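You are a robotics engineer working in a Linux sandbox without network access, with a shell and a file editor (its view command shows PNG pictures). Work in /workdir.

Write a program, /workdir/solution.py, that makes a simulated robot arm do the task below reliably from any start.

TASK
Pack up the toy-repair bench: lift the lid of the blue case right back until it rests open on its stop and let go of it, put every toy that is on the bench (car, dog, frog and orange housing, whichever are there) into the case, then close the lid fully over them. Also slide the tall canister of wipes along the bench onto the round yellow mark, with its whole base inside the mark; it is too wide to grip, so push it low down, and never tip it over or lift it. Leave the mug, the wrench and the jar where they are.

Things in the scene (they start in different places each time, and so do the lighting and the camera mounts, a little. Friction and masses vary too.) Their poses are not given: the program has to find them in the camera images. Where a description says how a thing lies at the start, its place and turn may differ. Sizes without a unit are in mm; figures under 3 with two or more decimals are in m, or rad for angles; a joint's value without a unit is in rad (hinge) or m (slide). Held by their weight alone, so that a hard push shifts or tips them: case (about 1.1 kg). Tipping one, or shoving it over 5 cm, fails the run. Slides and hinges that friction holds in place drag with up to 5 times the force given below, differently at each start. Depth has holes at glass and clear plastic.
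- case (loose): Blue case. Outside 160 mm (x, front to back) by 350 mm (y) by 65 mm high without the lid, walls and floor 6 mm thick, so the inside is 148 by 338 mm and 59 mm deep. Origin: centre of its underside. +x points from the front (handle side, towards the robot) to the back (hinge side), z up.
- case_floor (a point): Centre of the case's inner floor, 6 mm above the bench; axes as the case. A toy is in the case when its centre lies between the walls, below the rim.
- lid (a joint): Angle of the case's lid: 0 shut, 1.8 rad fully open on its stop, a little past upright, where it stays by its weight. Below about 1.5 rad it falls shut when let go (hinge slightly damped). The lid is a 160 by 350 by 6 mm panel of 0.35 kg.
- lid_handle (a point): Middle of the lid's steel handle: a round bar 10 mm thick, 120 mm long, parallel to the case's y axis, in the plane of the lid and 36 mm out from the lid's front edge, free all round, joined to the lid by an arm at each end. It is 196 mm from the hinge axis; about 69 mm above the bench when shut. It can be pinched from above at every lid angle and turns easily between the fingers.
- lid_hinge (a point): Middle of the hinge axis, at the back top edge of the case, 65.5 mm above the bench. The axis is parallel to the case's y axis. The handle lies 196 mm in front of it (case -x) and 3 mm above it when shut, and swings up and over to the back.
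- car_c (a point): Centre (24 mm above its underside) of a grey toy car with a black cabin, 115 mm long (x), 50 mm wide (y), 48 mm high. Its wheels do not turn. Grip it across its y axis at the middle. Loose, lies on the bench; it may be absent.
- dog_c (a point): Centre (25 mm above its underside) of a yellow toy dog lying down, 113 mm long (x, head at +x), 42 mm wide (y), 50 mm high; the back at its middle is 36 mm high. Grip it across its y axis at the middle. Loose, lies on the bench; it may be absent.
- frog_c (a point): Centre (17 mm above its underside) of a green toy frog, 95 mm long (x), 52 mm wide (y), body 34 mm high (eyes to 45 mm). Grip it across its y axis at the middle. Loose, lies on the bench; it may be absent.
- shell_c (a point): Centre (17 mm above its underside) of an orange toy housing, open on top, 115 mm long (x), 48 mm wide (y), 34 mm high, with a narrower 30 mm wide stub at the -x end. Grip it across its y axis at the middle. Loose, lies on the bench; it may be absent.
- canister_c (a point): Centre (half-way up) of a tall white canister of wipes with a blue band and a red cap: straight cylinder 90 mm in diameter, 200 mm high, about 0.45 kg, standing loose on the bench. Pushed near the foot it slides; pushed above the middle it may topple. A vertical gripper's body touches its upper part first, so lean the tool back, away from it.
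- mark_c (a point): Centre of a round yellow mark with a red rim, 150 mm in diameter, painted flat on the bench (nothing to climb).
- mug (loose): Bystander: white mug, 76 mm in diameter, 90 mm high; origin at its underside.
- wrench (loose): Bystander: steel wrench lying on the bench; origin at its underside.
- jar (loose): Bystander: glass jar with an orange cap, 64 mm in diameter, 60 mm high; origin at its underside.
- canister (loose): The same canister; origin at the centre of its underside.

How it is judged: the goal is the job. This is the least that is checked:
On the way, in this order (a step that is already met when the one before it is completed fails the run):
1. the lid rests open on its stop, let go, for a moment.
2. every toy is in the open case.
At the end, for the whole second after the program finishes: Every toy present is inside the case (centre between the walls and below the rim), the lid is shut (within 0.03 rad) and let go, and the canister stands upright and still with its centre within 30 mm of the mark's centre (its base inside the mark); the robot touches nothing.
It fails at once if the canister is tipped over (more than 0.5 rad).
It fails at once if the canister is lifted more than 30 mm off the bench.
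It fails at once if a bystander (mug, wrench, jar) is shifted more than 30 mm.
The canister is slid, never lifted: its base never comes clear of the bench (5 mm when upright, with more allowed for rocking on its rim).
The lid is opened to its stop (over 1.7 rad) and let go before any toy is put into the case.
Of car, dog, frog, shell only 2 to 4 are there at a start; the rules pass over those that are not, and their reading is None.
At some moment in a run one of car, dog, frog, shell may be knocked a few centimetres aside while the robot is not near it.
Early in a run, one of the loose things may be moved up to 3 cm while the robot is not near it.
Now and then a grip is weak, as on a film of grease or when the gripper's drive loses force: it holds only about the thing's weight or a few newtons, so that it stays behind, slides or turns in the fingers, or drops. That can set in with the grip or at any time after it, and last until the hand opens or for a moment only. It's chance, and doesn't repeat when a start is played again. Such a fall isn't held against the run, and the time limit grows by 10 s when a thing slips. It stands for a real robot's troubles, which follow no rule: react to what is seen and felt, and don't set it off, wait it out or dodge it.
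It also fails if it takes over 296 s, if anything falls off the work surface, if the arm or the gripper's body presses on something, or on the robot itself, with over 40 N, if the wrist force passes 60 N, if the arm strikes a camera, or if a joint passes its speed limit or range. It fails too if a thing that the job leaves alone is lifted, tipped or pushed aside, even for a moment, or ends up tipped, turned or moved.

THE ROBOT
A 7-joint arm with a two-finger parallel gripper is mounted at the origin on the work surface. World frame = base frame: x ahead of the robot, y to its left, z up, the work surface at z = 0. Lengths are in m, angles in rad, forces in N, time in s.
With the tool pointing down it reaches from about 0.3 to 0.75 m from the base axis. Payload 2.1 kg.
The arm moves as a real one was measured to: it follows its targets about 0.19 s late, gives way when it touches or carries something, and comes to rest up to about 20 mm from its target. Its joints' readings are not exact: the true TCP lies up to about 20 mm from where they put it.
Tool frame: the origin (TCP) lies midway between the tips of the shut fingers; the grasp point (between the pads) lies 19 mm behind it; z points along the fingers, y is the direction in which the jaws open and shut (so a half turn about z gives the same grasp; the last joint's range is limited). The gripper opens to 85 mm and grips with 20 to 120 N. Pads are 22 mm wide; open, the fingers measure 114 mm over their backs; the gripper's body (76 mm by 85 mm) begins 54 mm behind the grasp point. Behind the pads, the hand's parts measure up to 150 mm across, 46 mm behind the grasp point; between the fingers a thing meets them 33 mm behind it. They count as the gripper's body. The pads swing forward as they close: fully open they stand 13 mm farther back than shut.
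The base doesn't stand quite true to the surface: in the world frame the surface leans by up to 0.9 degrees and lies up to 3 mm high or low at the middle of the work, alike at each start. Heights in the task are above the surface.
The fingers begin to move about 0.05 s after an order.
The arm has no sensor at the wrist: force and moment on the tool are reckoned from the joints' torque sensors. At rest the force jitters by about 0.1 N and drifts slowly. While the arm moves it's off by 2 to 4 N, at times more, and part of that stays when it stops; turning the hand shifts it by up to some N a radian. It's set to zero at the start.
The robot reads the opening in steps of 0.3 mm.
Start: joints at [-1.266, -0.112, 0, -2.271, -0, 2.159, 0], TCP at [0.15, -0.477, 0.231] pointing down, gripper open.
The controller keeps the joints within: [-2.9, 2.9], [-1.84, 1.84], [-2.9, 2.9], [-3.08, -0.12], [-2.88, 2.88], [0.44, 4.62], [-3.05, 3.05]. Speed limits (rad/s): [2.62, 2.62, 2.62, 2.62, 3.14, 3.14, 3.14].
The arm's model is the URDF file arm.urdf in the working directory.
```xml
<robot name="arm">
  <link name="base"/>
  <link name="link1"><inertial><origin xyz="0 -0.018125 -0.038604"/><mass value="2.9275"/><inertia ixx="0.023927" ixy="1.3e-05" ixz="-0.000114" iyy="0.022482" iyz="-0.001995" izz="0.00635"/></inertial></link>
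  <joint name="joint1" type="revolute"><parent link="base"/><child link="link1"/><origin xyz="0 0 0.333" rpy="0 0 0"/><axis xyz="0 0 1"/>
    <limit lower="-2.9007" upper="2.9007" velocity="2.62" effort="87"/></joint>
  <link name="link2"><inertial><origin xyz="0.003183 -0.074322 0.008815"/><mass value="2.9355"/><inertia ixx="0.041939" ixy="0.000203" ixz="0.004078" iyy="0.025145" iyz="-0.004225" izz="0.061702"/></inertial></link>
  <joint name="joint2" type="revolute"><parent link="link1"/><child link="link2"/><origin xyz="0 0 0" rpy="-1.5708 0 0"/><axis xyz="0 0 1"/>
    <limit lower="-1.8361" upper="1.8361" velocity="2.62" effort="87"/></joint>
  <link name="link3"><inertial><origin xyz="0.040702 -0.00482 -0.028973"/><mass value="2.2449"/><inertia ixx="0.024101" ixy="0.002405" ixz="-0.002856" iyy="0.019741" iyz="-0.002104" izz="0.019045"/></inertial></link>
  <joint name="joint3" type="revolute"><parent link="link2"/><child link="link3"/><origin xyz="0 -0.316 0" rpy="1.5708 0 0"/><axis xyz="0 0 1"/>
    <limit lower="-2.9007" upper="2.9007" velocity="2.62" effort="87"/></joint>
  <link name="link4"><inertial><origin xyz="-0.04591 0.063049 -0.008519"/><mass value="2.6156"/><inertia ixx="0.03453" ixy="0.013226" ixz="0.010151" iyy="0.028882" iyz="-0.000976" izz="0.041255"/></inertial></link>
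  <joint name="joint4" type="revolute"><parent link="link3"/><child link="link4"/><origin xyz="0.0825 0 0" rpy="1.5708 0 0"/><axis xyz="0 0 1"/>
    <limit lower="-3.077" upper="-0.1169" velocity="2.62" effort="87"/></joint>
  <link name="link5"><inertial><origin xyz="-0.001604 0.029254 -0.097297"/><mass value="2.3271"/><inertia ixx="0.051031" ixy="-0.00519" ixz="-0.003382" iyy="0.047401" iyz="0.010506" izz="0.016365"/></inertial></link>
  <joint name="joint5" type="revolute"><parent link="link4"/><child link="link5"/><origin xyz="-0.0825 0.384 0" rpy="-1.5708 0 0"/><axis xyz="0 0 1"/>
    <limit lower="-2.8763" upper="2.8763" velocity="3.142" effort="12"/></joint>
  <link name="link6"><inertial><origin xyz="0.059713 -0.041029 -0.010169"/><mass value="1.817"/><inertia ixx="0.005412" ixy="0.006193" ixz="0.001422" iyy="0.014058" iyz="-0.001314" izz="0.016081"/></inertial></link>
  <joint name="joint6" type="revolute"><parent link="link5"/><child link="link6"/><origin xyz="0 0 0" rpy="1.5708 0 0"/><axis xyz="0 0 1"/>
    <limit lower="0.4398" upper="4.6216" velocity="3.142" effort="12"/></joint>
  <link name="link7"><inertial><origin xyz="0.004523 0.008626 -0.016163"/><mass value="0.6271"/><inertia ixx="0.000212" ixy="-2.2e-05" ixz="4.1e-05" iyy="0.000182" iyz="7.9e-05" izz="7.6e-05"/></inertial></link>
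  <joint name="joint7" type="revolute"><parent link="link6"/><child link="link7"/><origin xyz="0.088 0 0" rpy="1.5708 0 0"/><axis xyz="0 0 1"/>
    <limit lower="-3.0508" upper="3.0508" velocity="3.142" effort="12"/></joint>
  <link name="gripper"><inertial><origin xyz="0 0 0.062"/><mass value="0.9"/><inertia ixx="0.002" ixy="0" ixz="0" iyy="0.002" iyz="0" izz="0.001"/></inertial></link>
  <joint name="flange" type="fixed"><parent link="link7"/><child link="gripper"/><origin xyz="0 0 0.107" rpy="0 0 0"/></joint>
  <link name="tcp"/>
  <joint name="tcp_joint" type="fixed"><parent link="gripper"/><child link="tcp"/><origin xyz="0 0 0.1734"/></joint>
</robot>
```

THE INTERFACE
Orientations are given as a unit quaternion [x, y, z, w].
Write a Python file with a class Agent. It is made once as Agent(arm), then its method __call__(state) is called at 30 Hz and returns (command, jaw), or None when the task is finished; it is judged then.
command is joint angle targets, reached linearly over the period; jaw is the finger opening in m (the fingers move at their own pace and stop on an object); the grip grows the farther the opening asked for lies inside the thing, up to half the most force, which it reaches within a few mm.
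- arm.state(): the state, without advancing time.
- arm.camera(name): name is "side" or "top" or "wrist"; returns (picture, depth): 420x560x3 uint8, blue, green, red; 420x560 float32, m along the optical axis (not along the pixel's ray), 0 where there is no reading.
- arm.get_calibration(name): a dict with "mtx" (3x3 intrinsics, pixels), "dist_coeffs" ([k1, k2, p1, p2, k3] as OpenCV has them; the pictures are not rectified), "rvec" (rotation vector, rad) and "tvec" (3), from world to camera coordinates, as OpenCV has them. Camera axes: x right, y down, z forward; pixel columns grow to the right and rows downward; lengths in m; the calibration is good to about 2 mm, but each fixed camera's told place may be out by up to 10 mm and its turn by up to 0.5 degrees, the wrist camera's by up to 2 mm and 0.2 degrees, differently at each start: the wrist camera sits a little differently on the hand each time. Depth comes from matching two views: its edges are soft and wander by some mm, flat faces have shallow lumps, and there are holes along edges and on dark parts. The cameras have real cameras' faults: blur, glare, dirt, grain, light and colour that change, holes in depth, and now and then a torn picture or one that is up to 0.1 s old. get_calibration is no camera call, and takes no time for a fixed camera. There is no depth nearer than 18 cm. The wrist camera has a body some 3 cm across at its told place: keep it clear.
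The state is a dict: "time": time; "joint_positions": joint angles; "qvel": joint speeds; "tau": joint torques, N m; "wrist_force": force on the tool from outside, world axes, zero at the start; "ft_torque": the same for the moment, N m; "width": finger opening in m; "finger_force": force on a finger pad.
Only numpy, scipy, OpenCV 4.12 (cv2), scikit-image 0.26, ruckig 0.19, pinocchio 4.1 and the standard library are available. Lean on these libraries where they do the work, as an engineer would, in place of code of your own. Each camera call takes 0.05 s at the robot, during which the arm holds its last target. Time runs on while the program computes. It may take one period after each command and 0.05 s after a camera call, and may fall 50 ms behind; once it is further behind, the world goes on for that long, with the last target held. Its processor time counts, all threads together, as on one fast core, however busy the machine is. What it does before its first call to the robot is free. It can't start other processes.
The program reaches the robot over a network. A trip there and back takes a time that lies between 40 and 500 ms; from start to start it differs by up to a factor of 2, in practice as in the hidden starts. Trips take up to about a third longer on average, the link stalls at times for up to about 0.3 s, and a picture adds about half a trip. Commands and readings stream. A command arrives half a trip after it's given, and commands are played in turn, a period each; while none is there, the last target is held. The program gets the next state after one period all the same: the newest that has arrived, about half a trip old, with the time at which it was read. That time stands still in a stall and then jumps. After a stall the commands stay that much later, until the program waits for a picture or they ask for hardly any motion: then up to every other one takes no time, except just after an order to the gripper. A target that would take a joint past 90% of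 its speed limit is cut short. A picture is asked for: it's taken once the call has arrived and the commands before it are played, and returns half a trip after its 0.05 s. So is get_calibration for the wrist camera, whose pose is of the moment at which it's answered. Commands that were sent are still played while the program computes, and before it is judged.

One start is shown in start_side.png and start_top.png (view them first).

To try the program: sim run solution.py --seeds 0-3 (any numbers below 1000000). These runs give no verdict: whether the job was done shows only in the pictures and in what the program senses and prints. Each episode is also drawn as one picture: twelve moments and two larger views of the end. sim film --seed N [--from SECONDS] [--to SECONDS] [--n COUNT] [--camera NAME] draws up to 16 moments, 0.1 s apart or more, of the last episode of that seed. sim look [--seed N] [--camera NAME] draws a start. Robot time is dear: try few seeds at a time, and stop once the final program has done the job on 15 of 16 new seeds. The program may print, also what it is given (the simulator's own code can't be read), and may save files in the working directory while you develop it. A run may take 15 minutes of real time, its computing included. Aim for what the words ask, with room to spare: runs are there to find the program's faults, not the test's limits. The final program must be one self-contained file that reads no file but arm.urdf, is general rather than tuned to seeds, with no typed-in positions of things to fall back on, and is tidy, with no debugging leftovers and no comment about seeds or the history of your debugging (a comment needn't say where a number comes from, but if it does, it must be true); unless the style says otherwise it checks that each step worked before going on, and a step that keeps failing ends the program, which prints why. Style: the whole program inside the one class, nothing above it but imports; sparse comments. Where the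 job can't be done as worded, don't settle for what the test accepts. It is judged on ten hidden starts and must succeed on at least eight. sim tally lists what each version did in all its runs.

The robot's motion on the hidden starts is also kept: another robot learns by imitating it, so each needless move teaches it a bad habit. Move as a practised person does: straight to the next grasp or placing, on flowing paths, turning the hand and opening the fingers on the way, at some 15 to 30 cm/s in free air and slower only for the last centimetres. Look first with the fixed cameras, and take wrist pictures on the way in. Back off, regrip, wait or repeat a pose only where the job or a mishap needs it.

View /workdir/start_side.png

View /workdir/start_top.png

```bash
cd /workdir; ls -la; sim --help; sim run --help; sim look --help; sim film --help; nproc; python3 -V
```

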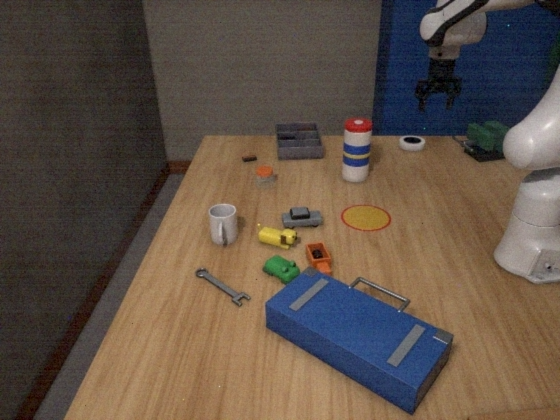

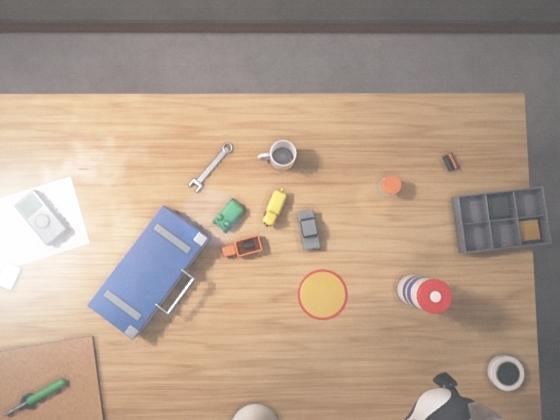

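```text
total 660
drwxr-xr-x  3 agent agent   4096 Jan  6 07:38 .
drwxr-xr-x 23 root  root    4096 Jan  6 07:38 ..
-rw-r--r--  1 agent agent   3548 Jan  1  1970 arm.urdf
drwxr-xr-x  2 agent agent   4096 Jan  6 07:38 pics
-rw-r--r--  1 agent agent 378664 Jan  1  1970 start_side.png
-rw-r--r--  1 agent agent 277259 Jan  1  1970 start_top.png
usage: sim [-h] {run,look,film,tally} ...

positional arguments:
  {run,look,film,tally}

options:
  -h, --help            show this help message and exit
usage: sim run [-h] [--seeds SEEDS] [--film] program

positional arguments:
  program

options:
  -h, --help     show this help message and exit
  --seeds SEEDS
  --film
usage: sim look [-h] [--seed SEED] [--camera CAMERA]

options:
  -h, --help       show this help message and exit
  --seed SEED
  --camera CAMERA
usage: sim film [-h] [--seed SEED] [--from START] [--to STOP] [--n N]
                [--camera CAMERA]

options:
  -h, --help       show this help message and exit
  --seed SEED
  --from START
  --to STOP
  --n N
  --camera CAMERA
4
Python 3.13.15
```

```bash
cd /workdir; for s in 1 2 3 4 5 6; do sim look --seed $s --camera top; done; sim look --seed 1; sim look --seed 1 --camera wrist; ls pics; python3 -c "import cv2,pinocchio,ruckig,skimage,scipy;print('ok')"; python3 -c "import matplotlib"
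```

```text
picture: /workdir/pics/look_1.png
picture: /workdir/pics/look_2.png
picture: /workdir/pics/look_3.png
picture: /workdir/pics/look_4.png
picture: /workdir/pics/look_5.png
picture: /workdir/pics/look_6.png
picture: /workdir/pics/look_7.png
picture: /workdir/pics/look_8.png
look_1.png
look_2.png
look_3.png
look_4.png
look_5.png
look_6.png
look_7.png
look_8.png
ok
Traceback (most recent call last):
  File "<string>", line 1, in <module>
    import matplotlib
ModuleNotFoundError: No module named 'matplotlib'
```

```bash
cd /workdir; python3 -c "
import cv2,numpy as np
im=[cv2.imread(f'pics/look_{i}.png') for i in range(1,9)]
print([i.shape for i in im])
cv2.imwrite('m.png',np.vstack([np.hstack(im[0:3]),np.hstack(im[3:6])]))"
```

View /workdir/m.png

View /workdir/pics/look_8.png

```text
[(420, 560, 3), (420, 560, 3), (420, 560, 3), (420, 560, 3), (420, 560, 3), (420, 560, 3), (420, 560, 3), (420, 560, 3)]
```

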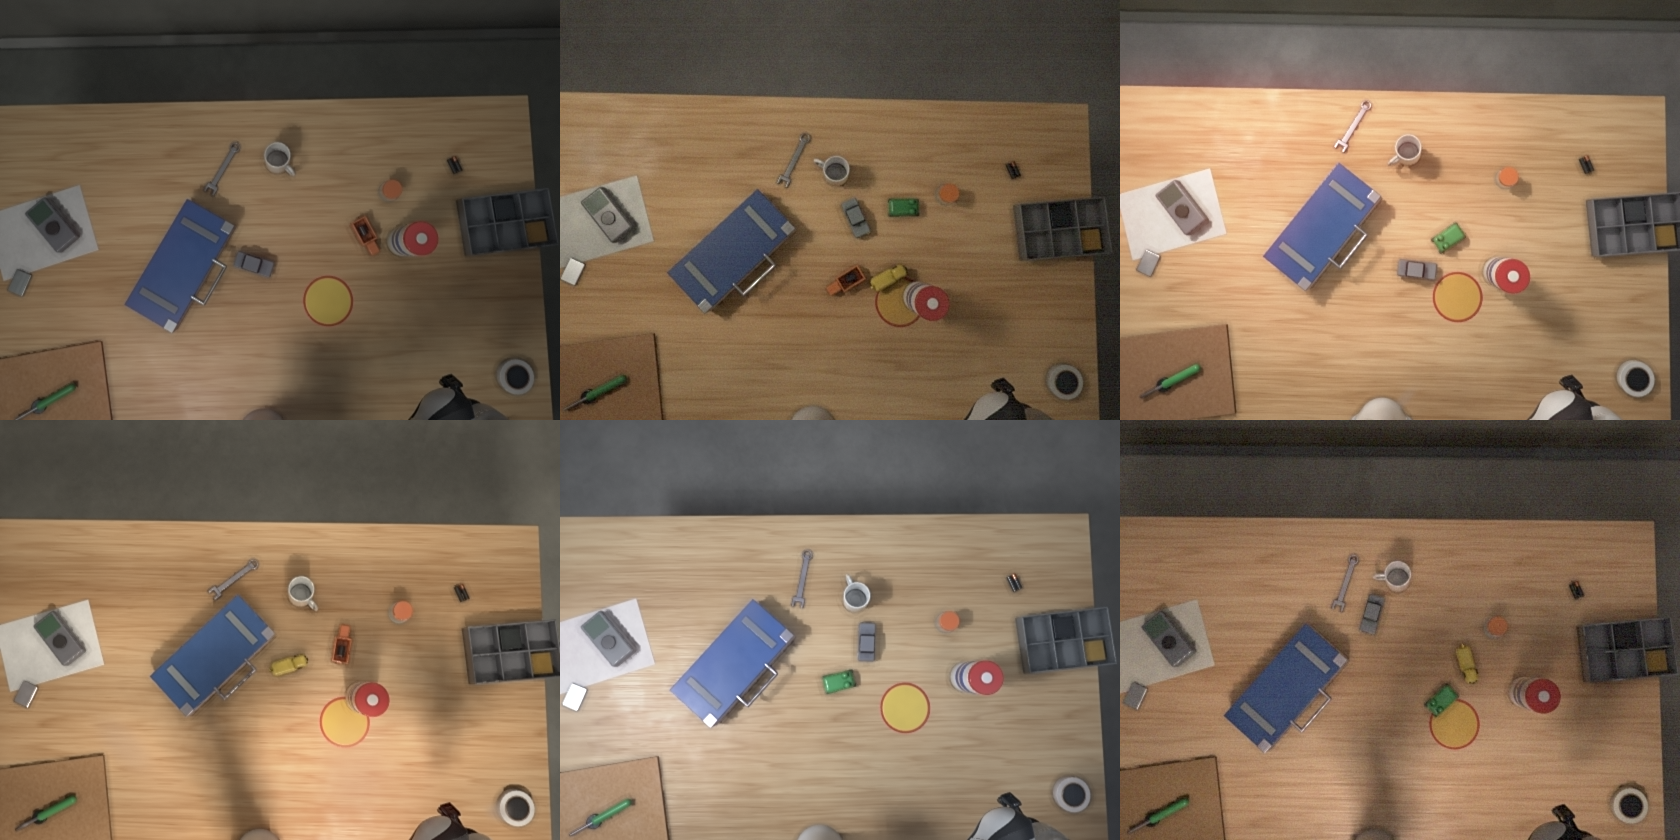

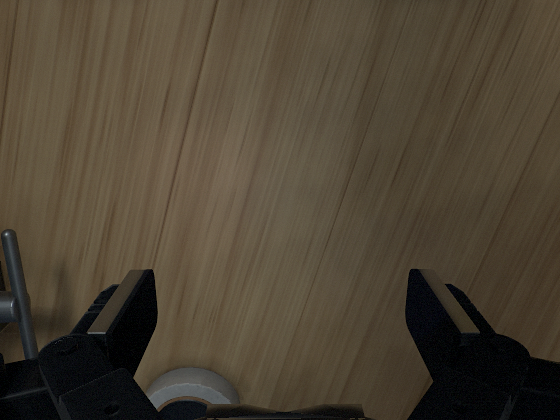

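```bash
mkdir -p /workdir/dev/d; cd /workdir; cat > dev/cap.py <<'E'
import numpy as np, pickle, time, os
class Agent:
    def __init__(s, arm): s.arm=arm
    def __call__(s, st):
        d={'st':st}
        for n in ['top','side','wrist']:
            t=s.arm.state()['time']
            d[n]=[s.arm.camera(n) for _ in range(2)]
            d[n+'_cal']=s.arm.get_calibration(n)
            print(n,t,s.arm.state()['time'])
        k='%06d'%int(abs(d['top_cal']['tvec'][0])*1e9%1e6)
        print(k, os.getcwd())
        pickle.dump(d,open('/workdir/dev/d/cap_%s.pkl'%k,'wb'))
        return None
E
time sim run dev/cap.py --seeds 0-11; ls dev/d
```

```text
seed 0: ran (2.1 s)
  peaks (forces smoothed over 0.04 s; joint_speed as a share of its limit): {'wrist_N': 0.04, 'joint_speed': 0.0}
  printed:
    top 0.0 0.225
    side 0.225 0.475
    wrist 0.475 0.775
    545516 /workdir
seed 1: ran (2.19 s)
  peaks (forces smoothed over 0.04 s; joint_speed as a share of its limit): {'wrist_N': 0.04, 'joint_speed': 0.0}
  printed:
    top 0.0 0.25
    side 0.25 0.525
    wrist 0.525 0.8667
    565895 /workdir
seed 2: ran (2.51 s)
  peaks (forces smoothed over 0.04 s; joint_speed as a share of its limit): {'wrist_N': 0.04, 'joint_speed': 0.0}
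  printed:
    top 0.0 0.325
    side 0.325 0.7
    wrist 0.7 1.1667
    428450 /workdir
seed 3: ran (2.11 s)
  peaks (forces smoothed over 0.04 s; joint_speed as a share of its limit): {'wrist_N': 0.04, 'joint_speed': 0.0}
  printed:
    top 0.0 0.225
    side 0.225 0.475
    wrist 0.475 0.7833
    658221 /workdir
seed 4: ran (2.18 s)
  peaks (forces smoothed over 0.04 s; joint_speed as a share of its limit): {'wrist_N': 0.04, 'joint_speed': 0.0}
  printed:
    top 0.0 0.25
    side 0.25 0.525
    wrist 0.525 0.8583
    760931 /workdir
seed 5: ran (2.13 s)
  peaks (forces smoothed over 0.04 s; joint_speed as a share of its limit): {'wrist_N': 0.04, 'joint_speed': 0.0}
  printed:
    top 0.0 0.2333
    side 0.2333 0.4917
    wrist 0.4917 0.8083
    755688 /workdir
seed 6: ran (2.56 s)
  peaks (forces smoothed over 0.04 s; joint_speed as a share of its limit): {'wrist_N': 0.04, 'joint_speed': 0.0}
  printed:
    top 0.0 0.2917
    side 0.2917 0.625
    wrist 0.625 1.225
    476212 /workdir
seed 7: ran (2.45 s)
  peaks (forces smoothed over 0.04 s; joint_speed as a share of its limit): {'wrist_N': 0.04, 'joint_speed': 0.0}
  printed:
    top 0.0 0.3083
    side 0.3083 0.6667
    wrist 0.6667 1.1083
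    537795 /workdir
seed 8: ran (2.3 s)
  peaks (forces smoothed over 0.04 s; joint_speed as a share of its limit): {'wrist_N': 0.04, 'joint_speed': 0.0}
  printed:
    top 0.0 0.2833
    side 0.2833 0.5833
    wrist 0.5833 0.9667
    166698 /workdir
seed 9: ran (2.41 s)
  peaks (forces smoothed over 0.04 s; joint_speed as a share of its limit): {'wrist_N': 0.04, 'joint_speed': 0.0}
  printed:
    top 0.0 0.2917
    side 0.2917 0.6417
    wrist 0.6417 1.0667
    774926 /workdir
seed 10: ran (2.52 s)
  peaks (forces smoothed over 0.04 s; joint_speed as a share of its limit): {'wrist_N': 0.04, 'joint_speed': 0.0}
  printed:
    top 0.0 0.3083
    side 0.3083 0.675
    wrist 0.675 1.175
    218008 /workdir
seed 11: ran (2.19 s)
  peaks (forces smoothed over 0.04 s; joint_speed as a share of its limit): {'wrist_N': 0.04, 'joint_speed': 0.0}
  printed:
    top 0.0 0.25
    side 0.25 0.5167
    wrist 0.5167 0.8667
    766212 /workdir
12 run
cap_166698.pkl
cap_218008.pkl
cap_428450.pkl
cap_476212.pkl
cap_537795.pkl
cap_545516.pkl
cap_565895.pkl
cap_658221.pkl
cap_755688.pkl
cap_760931.pkl
cap_766212.pkl
cap_774926.pkl

real	0m31.255s
user	0m0.038s
sys	0m0.011s
```

```bash
cd /workdir/dev; i=0; for k in 545516 565895 428450 658221 760931 755688 476212 537795 166698 774926 218008 766212; do mv d/cap_$k.pkl d/cap$i.pkl; i=$((i+1)); done
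cat > v.py <<'E'
import pickle,numpy as np,cv2,pinocchio as pin
np.set_printoptions(precision=4,suppress=True,linewidth=150)
m=pin.buildModelFromUrdf('../arm.urdf');dt=m.createData()
def T(c):
    R=cv2.Rodrigues(np.array(c['rvec'],float))[0];M=np.eye(4);M[:3,:3]=R.T;M[:3,3]=-R.T@np.array(c['tvec']).ravel();return M
for i in range(3):
    d=pickle.load(open(f'd/cap{i}.pkl','rb'))
    print(d['st'])
    for n in ['top','side','wrist']:
        c=d[n+'_cal'];print(n,np.array(c['mtx']).ravel(),c['dist_coeffs']);print(T(c)[:3])
    pin.framesForwardKinematics(m,dt,np.array(d['st']['joint_positions']))
    H=dt.oMf[m.getFrameId('tcp')].homogeneous
    print(H);print(np.linalg.inv(H)@T(d['wrist_cal']))
rows=[]
for i in [0,2]:
    d=pickle.load(open(f'd/cap{i}.pkl','rb'));r=[]
    for n in ['top','side','wrist']:
        im,z=d[n][0];c=d[n+'_cal']
        u,v=np.meshgrid(np.arange(560.),np.arange(420.))
        x=cv2.undistortPoints(np.stack([u,v],-1).reshape(-1,1,2),np.array(c['mtx']),np.array(c['dist_coeffs'])).reshape(420,560,2)
        P=np.dstack([x*z[...,None],z]);M=T(c);P=P@M[:3,:3].T+M[:3,3]
        h=cv2.applyColorMap(np.clip((P[...,2]+.02)/.1*255,0,255).astype('u1'),cv2.COLORMAP_TURBO);h[z==0]=0
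        r.append(h)
    rows.append(np.hstack(r))
cv2.imwrite('../m.png',np.vstack(rows))
E
python3 v.py
```

View /workdir/m.png

```text
{'time': 0.0, 'joint_positions': array([-1.266 , -0.1087,  0.    , -2.27  ,  0.    ,  2.1593,  0.    ]), 'qvel': array([-0.0016, -0.0005, -0.0019, -0.0001,  0.0004,  0.0024,  0.    ]), 'tau': array([  0.017 , -27.0356,  -0.0877,  22.9803,   0.6688,   2.4029,  -0.0406]), 'wrist_force': array([0., 0., 0.]), 'ft_torque': array([-0.0039, -0.0025, -0.0059]), 'finger_force': 0.0, 'width': 0.085425}
top [467.8012   0.     279.5      0.     467.8012 209.5      0.       0.       1.    ] [0. 0. 0. 0. 0.]
[[-0.0102 -0.996   0.0888  0.529 ]
 [-0.9999  0.0106  0.0041 -0.074 ]
 [-0.005  -0.0887 -0.996   1.4015]]
side [470.0675   0.     279.5      0.     470.0675 209.5      0.       0.       1.    ] [0. 0. 0. 0. 0.]
[[-0.996  -0.0645  0.0612  0.5686]
 [-0.086   0.5242 -0.8472  0.9954]
 [ 0.0225 -0.8491 -0.5277  0.7422]]
wrist [428.3912   0.     276.7963   0.     428.3912 189.9787   0.       0.       1.    ] [0. 0. 0. 0. 0.]
[[ 0.954   0.2867  0.0876  0.1256]
 [ 0.2998 -0.9117 -0.2811 -0.4067]
 [-0.0007  0.2944 -0.9557  0.3734]]
[[ 0.3001 -0.9539 -0.0006  0.1501]
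 [-0.9539 -0.3001  0.002  -0.477 ]
 [-0.0021 -0.     -1.      0.2302]
 [ 0.      0.      0.      1.    ]]
[[ 0.0003  0.9551  0.2964 -0.0747]
 [-1.      0.0001  0.0008  0.0023]
 [ 0.0007 -0.2964  0.9551 -0.143 ]
 [ 0.      0.      0.      1.    ]]
{'time': 0.0, 'joint_positions': array([-1.266 , -0.1087,  0.    , -2.27  ,  0.    ,  2.1593, -0.    ]), 'qvel': array([-0.0014,  0.0002,  0.0014,  0.0015,  0.0006,  0.001 ,  0.0005]), 'tau': array([  0.0181, -27.0271,  -0.0836,  22.9904,   0.6764,   2.4062,  -0.0407]), 'wrist_force': array([0., 0., 0.]), 'ft_torque': array([ 0.0058, -0.0134,  0.004 ]), 'finger_force': 0.0, 'width': 0.085425}
top [467.8012   0.     279.5      0.     467.8012 209.5      0.       0.       1.    ] [0. 0. 0. 0. 0.]
[[-0.02   -0.9951  0.0973  0.5066]
 [-0.9997  0.0211  0.0102 -0.062 ]
 [-0.0122 -0.0971 -0.9952  1.4195]]
side [470.0675   0.     279.5      0.     470.0675 209.5      0.       0.       1.    ] [0. 0. 0. 0. 0.]
[[-0.9982 -0.0186  0.0571  0.5683]
 [-0.0582  0.5319 -0.8448  1.0092]
 [-0.0147 -0.8466 -0.532   0.7572]]
wrist [428.3912   0.     276.7963   0.     428.3912 189.9787   0.       0.       1.    ] [0. 0. 0. 0. 0.]
[[ 0.954   0.2867  0.0876  0.1256]
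 [ 0.2998 -0.9117 -0.2811 -0.4067]
 [-0.0007  0.2944 -0.9557  0.3734]]
[[ 0.3001 -0.9539 -0.0006  0.1501]
 [-0.9539 -0.3001  0.002  -0.477 ]
 [-0.0021 -0.     -1.      0.2302]
 [ 0.      0.      0.      1.    ]]
[[ 0.0004  0.9551  0.2964 -0.0747]
 [-1.      0.0001  0.0008  0.0023]
 [ 0.0007 -0.2964  0.9551 -0.143 ]
 [ 0.      0.      0.      1.    ]]
{'time': 0.0, 'joint_positions': array([-1.266 , -0.1087,  0.    , -2.27  , -0.    ,  2.1593,  0.    ]), 'qvel': array([ 0.0012,  0.0009,  0.0006, -0.0013,  0.0004,  0.0001,  0.    ]), 'tau': array([  0.0168, -27.0349,  -0.0964,  22.9802,   0.6711,   2.4035,  -0.0498]), 'wrist_force': array([0., 0., 0.]), 'ft_torque': array([ 0.0015,  0.0077, -0.0042]), 'finger_force': 0.0, 'width': 0.085425}
top [467.8012   0.     279.5      0.     467.8012 209.5      0.       0.       1.    ] [0. 0. 0. 0. 0.]
[[ 0.014  -0.9953  0.0956  0.5215]
 [-0.9998 -0.0154 -0.014  -0.0471]
 [ 0.0155 -0.0954 -0.9953  1.4294]]
side [470.0675   0.     279.5      0.     470.0675 209.5      0.       0.       1.    ] [0. 0. 0. 0. 0.]
[[-0.9957 -0.0529  0.0765  0.5658]
 [-0.0929  0.5372 -0.8383  1.0155]
 [ 0.0033 -0.8418 -0.5398  0.7797]]
wrist [428.3912   0.     276.7963   0.     428.3912 189.9787   0.       0.       1.    ] [0. 0. 0. 0. 0.]
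[[ 0.954   0.2867  0.0876  0.1256]
 [ 0.2998 -0.9117 -0.2811 -0.4067]
 [-0.0007  0.2944 -0.9557  0.3734]]
[[ 0.3001 -0.9539 -0.0006  0.1501]
 [-0.9539 -0.3001  0.0019 -0.477 ]
 [-0.002   0.     -1.      0.2302]
 [ 0.      0.      0.      1.    ]]
[[ 0.0004  0.9551  0.2963 -0.0747]
 [-1.      0.0002  0.0008  0.0023]
 [ 0.0007 -0.2963  0.9551 -0.143 ]
 [ 0.      0.      0.      1.    ]]
```

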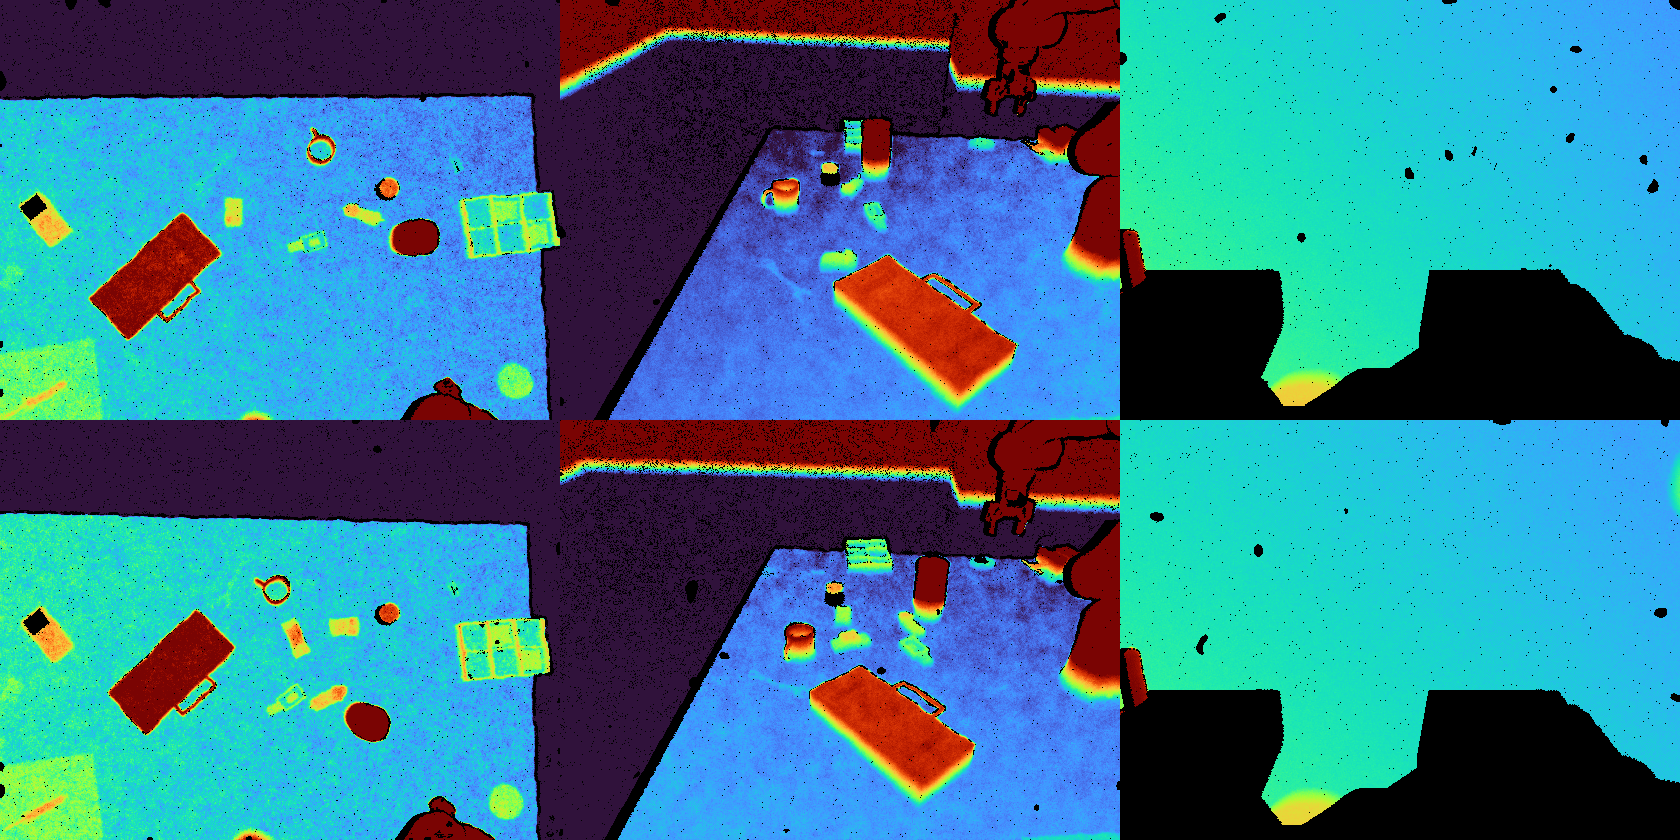

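```bash
cd /workdir/dev; cat > u.py <<'E'
import pickle,numpy as np,cv2,pinocchio as pin
np.set_printoptions(precision=4,suppress=True,linewidth=170)
m=pin.buildModelFromUrdf('/workdir/arm.urdf');dt=m.createData()
def T(c):
    R=cv2.Rodrigues(np.array(c['rvec'],float))[0];M=np.eye(4);M[:3,:3]=R.T;M[:3,3]=-R.T@np.array(c['tvec']).ravel();return M
def fk(q):
    pin.framesForwardKinematics(m,dt,np.array(q));return dt.oMf[m.getFrameId('tcp')].homogeneous.copy()
def cloud(z,c,M=None):
    K=np.array(c['mtx']);u,v=np.meshgrid(np.arange(560.),np.arange(420.))
    P=np.dstack([(u-K[0,2])/K[0,0]*z,(v-K[1,2])/K[1,1]*z,z]);M=T(c) if M is None else M
    return P@M[:3,:3].T+M[:3,3]
def plane(P,z):
    Q=P[(z>0)&(abs(P[...,2])<.04)&(P[...,0]>0.05)&(P[...,0]<.85)&(abs(P[...,1])<.7)][::5]
    A=np.c_[Q[:,0]-.5,Q[:,1],np.ones(len(Q))];w=np.ones(len(Q),bool)
    for t in [.02,.01,.006,.006]:
        p=np.linalg.lstsq(A[w],Q[w,2],rcond=None)[0];r=Q[:,2]-A@p;w=abs(r)<t
    return p,r[w].std()
E
cat > v.py <<'E'
from u import *
tiles=[]
for i in range(12):
    d=pickle.load(open(f'd/cap{i}.pkl','rb'));s=''
    for n in ['top','side','wrist']:
        im,z=d[n][0];P=cloud(z,d[n+'_cal']);p,sd=plane(P,z);s+=f'{n} {p} {sd:.4f}  '
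    print(s)
    c=d['top_cal'];X,Y=np.meshgrid(np.arange(.9,.15,-.002),np.arange(.65,-.55,-.002),indexing='ij')
    uv=cv2.projectPoints(np.dstack([X,Y,0*X]).reshape(-1,3),np.array(c['rvec']),np.array(c['tvec']),np.array(c['mtx']),None)[0].reshape(*X.shape,2).astype('f4')
    t=cv2.remap(d['top'][0][0],uv[...,0],uv[...,1],1)
    for x in np.arange(.2,.9,.1):
        for y in np.arange(-.5,.65,.1): cv2.circle(t,(int((.65-y)/.002),int((.9-x)/.002)),2 if abs(y)<.01 or abs(x-.5)<.01 else 1,(0,0,0),-1)
    tiles.append(t)
cv2.imwrite('../m.png',np.vstack([np.hstack(tiles[i:i+3]) for i in range(0,12,3)]))
E
python3 v.py
```

View /workdir/m.png

```text
top [-0.0057  0.0092  0.0044] 0.0029  side [-0.0107  0.0104 -0.0061] 0.0021  wrist [-0.0198 -0.0319 -0.0128] 0.0008  
top [-0.006   0.0143  0.    ] 0.0030  side [-0.0064  0.0044  0.0019] 0.0021  wrist [-0.0177 -0.0316 -0.0125] 0.0008  
top [0.0001 0.0084 0.0093] 0.0030  side [ 0.004   0.0098 -0.004 ] 0.0022  wrist [-0.0157 -0.0296 -0.011 ] 0.0008  
top [-0.0055  0.0014  0.0041] 0.0030  side [-0.0012 -0.0024  0.0093] 0.0021  wrist [-0.0185 -0.0318 -0.0136] 0.0008  
top [-0.0067  0.007  -0.0038] 0.0030  side [-0.0079  0.0101 -0.0039] 0.0021  wrist [-0.0175 -0.0314 -0.016 ] 0.0008  
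top [-0.0044  0.0077 -0.0001] 0.0030  side [-0.0014  0.0103 -0.0016] 0.0021  wrist [-0.017  -0.0303 -0.015 ] 0.0008  
top [-0.0027  0.0001  0.0051] 0.0030  side [0.0027 0.0046 0.0067] 0.0021  wrist [-0.018  -0.0317 -0.0111] 0.0008  
top [0.0016 0.0062 0.0025] 0.0029  side [-0.0032  0.0073  0.0039] 0.0021  wrist [-0.016  -0.0322 -0.0134] 0.0008  
top [-0.0038  0.0071  0.0085] 0.0030  side [-0.0059  0.0031  0.0083] 0.0022  wrist [-0.0154 -0.0304 -0.0117] 0.0008  
top [-0.0027  0.0062  0.0059] 0.0030  side [-0.0069  0.013  -0.0131] 0.0022  wrist [-0.0173 -0.0284 -0.011 ] 0.0008  
top [-0.0062  0.0135  0.0021] 0.0030  side [-0.007  0.012 -0.002] 0.0022  wrist [-0.0189 -0.031  -0.0138] 0.0008  
top [-0.0088  0.0059  0.0053] 0.0030  side [-0.0028  0.008   0.0062] 0.0022  wrist [-0.0141 -0.0303 -0.0125] 0.0008
```

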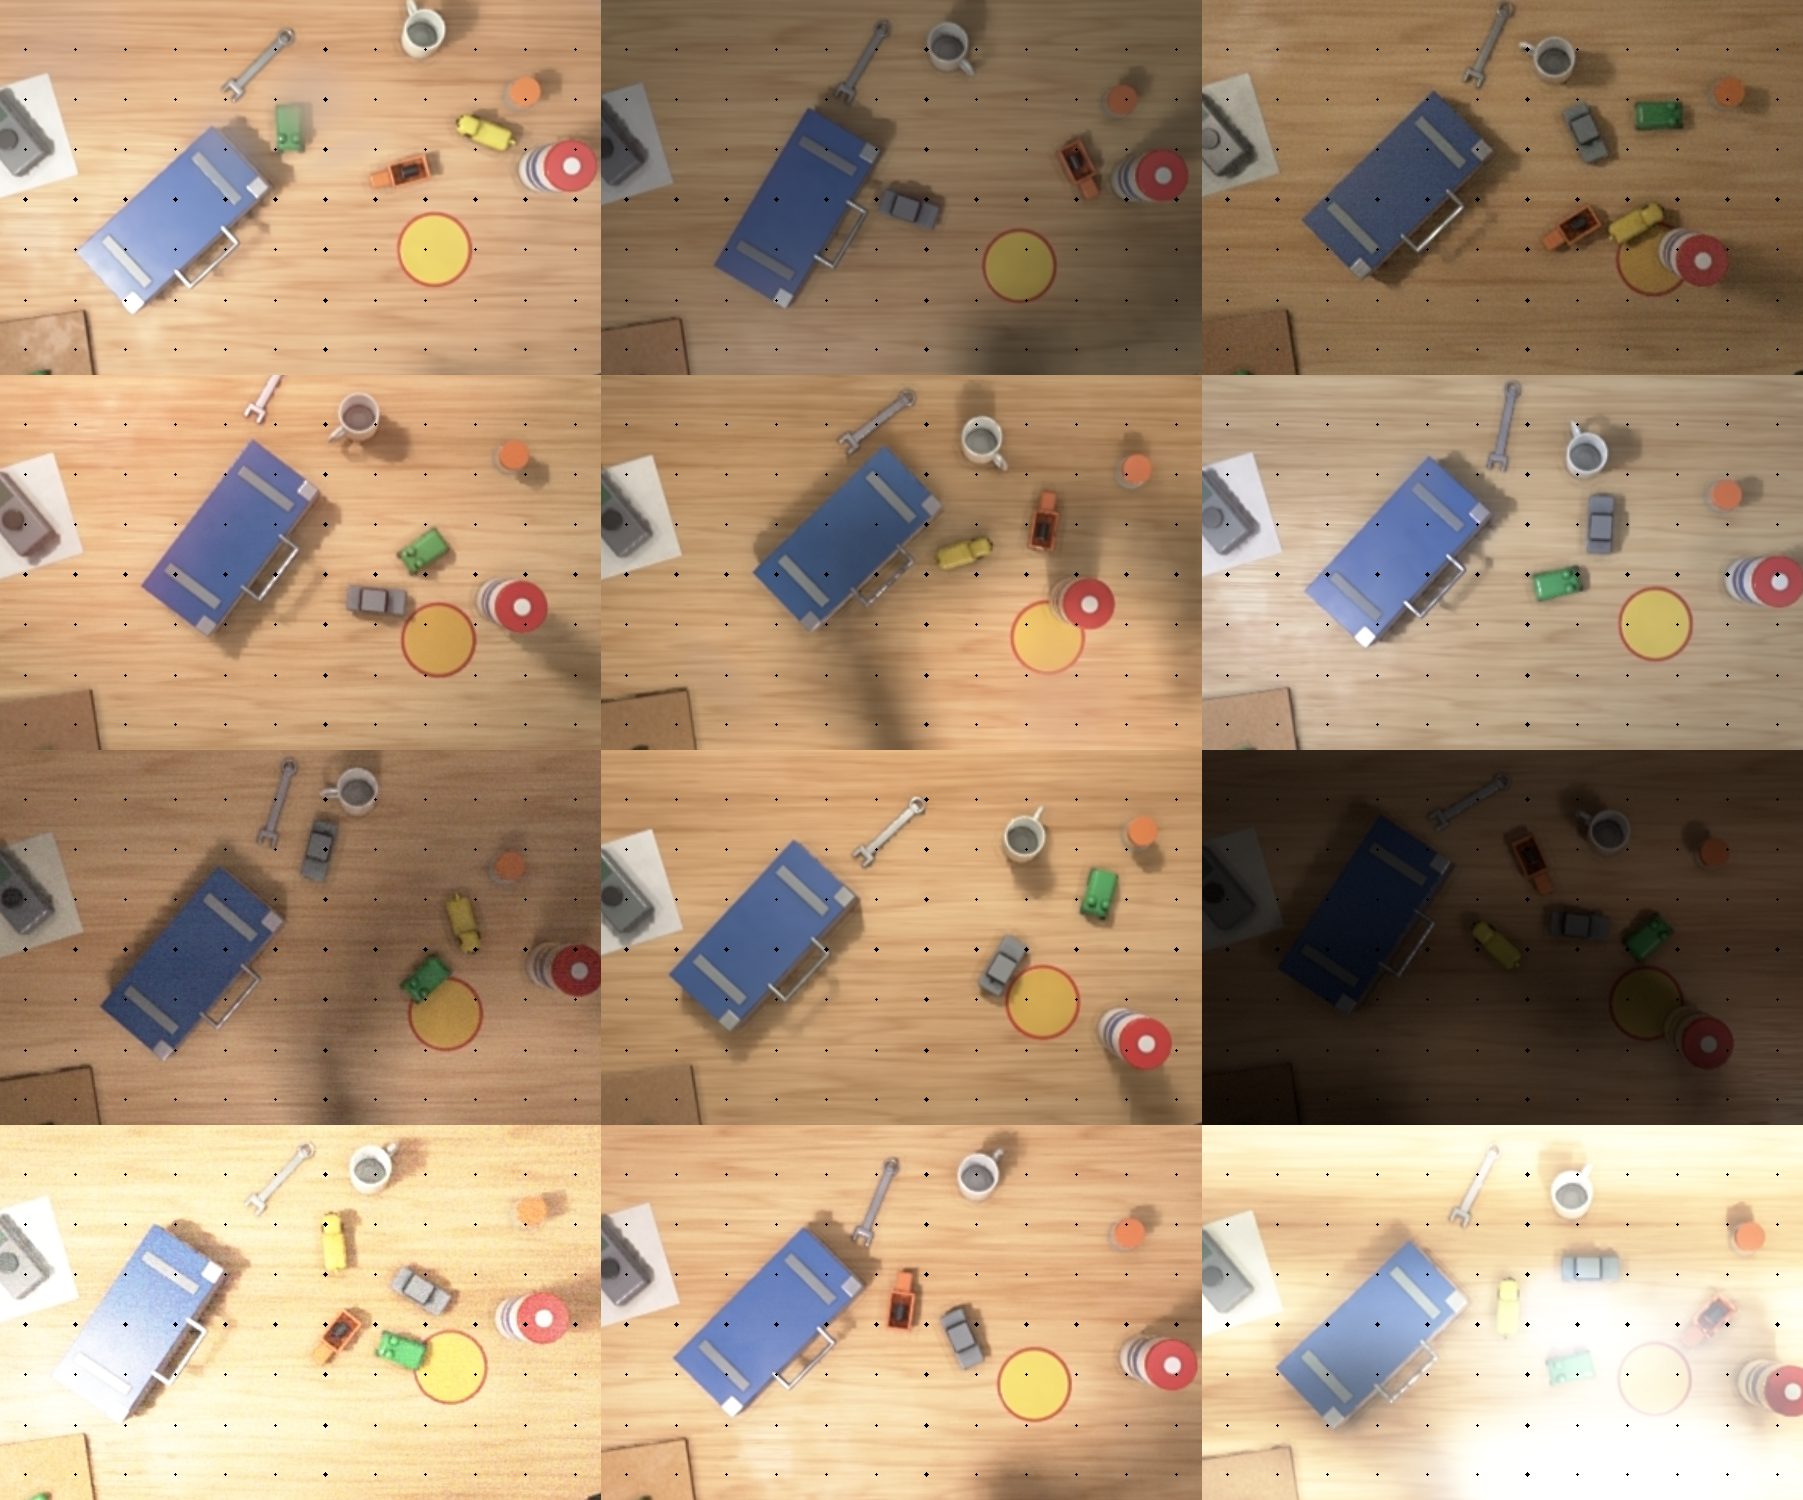

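```bash
cd /workdir; cat > dev/ex1.py <<'E'
import numpy as np, pickle, pinocchio as pin
from scipy.spatial.transform import Rotation as Ro
class Agent:
    def __init__(s, arm):
        s.arm=arm; s.m=pin.buildModelFromUrdf('arm.urdf'); s.d=s.m.createData(); s.f=s.m.getFrameId('tcp'); s.g=None; s.log=[]; s.pics=[]
    def ik(s,p,R,q):
        q=q.copy()
        for i in range(100):
            pin.framesForwardKinematics(s.m,s.d,q);H=s.d.oMf[s.f]
            e=np.r_[p-H.translation,pin.log3(R@H.rotation.T)]
            J=pin.computeFrameJacobian(s.m,s.d,q,s.f,pin.LOCAL_WORLD_ALIGNED)
            Ji=J.T@np.linalg.inv(J@J.T+1e-4*np.eye(6));n=np.zeros(7);n[2]=-q[2]
            dq=Ji@e+(np.eye(7)-Ji@J)@n*.3
            q+=dq*min(1,.2/abs(dq).max())
        return q
    def run(s):
        q=np.array(s.st['joint_positions']);q0=q.copy()
        P=[(.25,-.4,.32,-1.0,0,0),(.42,-.25,.32,-.5,0,0),(.55,-.2,.30,.8,0,0),(.55,-.05,.16,0,0,0),(.55,-.05,.16,-1.4,0,0),(.4,0,.16,1.2,0,0),(.65,0,.2,0,0,0),(.38,.22,.18,.7,0,0),(.42,.25,.18,-.8,0,0),(.42,.25,.18,2.2,0,0),(.55,.35,.28,2.2,.35,0),(.55,.35,.28,-.8,-.35,0),(.45,.1,.3,0,0,.3),(.45,-.35,.33,1.8,0,-.6),(.45,-.3,.33,-1.3,0,.6),(.35,-.1,.2,0,0,0)]
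        for x,y,z,yaw,a,b in P:
            R=Ro.from_euler('ZYX',[yaw,b,np.pi+a]).as_matrix()
            qs=q0.copy();qs[0]=np.arctan2(y,x);qs[6]=qs[0]-yaw
            g=s.ik(np.array([x,y,z]),R,qs)
            n=int(30*max(1.5,abs(g-q).max()/1.0))
            for i in range(1,n+1):
                t=i/n;yield q+(g-q)*(10*t**3-15*t**4+6*t**5)
            q=g
            for i in range(30): yield q
            s.pics.append(dict(wrist=s.arm.camera('wrist'),cal=s.arm.get_calibration('wrist'),st=s.arm.state(),top=s.arm.camera('top'),side=s.arm.camera('side'),q=q))
        s.cals={n:s.arm.get_calibration(n) for n in ['top','side']}
        pickle.dump((s.log,s.pics,s.cals),open('dev/d/ex1_%d.pkl'%(abs(s.cals['top']['tvec'][0])*1e9%1e6),'wb'))
    def __call__(s, st):
        s.st=st
        if s.g is None: s.g=s.run()
        q=next(s.g,None)
        if q is None: return None
        s.log.append((st,q.copy()))
        return q,.085
E
time sim run dev/ex1.py --seeds 5,7 || time sim run dev/ex1.py --seeds 5; ls dev/d pics
```

```text
seed 5: stopped at 54.12 s: the program stopped with an error, or used up its computing time (54.12 s)
  peaks (forces smoothed over 0.04 s; joint_speed as a share of its limit): {'wrist_N': 3.77, 'joint_speed': 0.64}
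  printed:
    Traceback (most recent call last):
      File "/workdir/dev/ex1.py", line 34, in __call__
        q=next(s.g,None)
      File "/workdir/dev/ex1.py", line 30, in run
        pickle.dump((s.log,s.pics,s.cals),open('dev/d/ex1_%d.pkl'%(abs(s.cals['top']['tvec'][0])*1e9%1e6),'wb'))
        ~~~~~~~~~~~^^^^^^^^^^^^^^^^^^^^^^^^^^^^^^^^^^^^^^^^^^^^^^^^^^^^^^^^^^^^^^^^^^^^^^^^^^^^^^^^^^^^^^^^^^^^^
    OSError: [Errno 27] File too large
seed 7: stopped at 56.94 s: the program stopped with an error, or used up its computing time (56.94 s)
  peaks (forces smoothed over 0.04 s; joint_speed as a share of its limit): {'wrist_N': 5.73, 'joint_speed': 0.61}
  printed:
    Traceback (most recent call last):
      File "/workdir/dev/ex1.py", line 34, in __call__
        q=next(s.g,None)
      File "/workdir/dev/ex1.py", line 30, in run
        pickle.dump((s.log,s.pics,s.cals),open('dev/d/ex1_%d.pkl'%(abs(s.cals['top']['tvec'][0])*1e9%1e6),'wb'))
        ~~~~~~~~~~~^^^^^^^^^^^^^^^^^^^^^^^^^^^^^^^^^^^^^^^^^^^^^^^^^^^^^^^^^^^^^^^^^^^^^^^^^^^^^^^^^^^^^^^^^^^^^
    OSError: [Errno 27] File too large
seed 5 drawn, picture: /workdir/pics/film_14_5.png
seed 7 drawn, picture: /workdir/pics/film_14_7.png
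2 run
dev/d:
cap0.pkl
cap1.pkl
cap10.pkl
cap11.pkl
cap2.pkl
cap3.pkl
cap4.pkl
cap5.pkl
cap6.pkl
cap7.pkl
cap8.pkl
cap9.pkl
ex1_537795.pkl
ex1_755688.pkl

pics:
film_14_5.png
film_14_7.png
look_1.png
look_2.png
look_3.png
look_4.png
look_5.png
look_6.png
look_7.png
look_8.png

real	1m42.351s
user	0m0.034s
sys	0m0.010s
```

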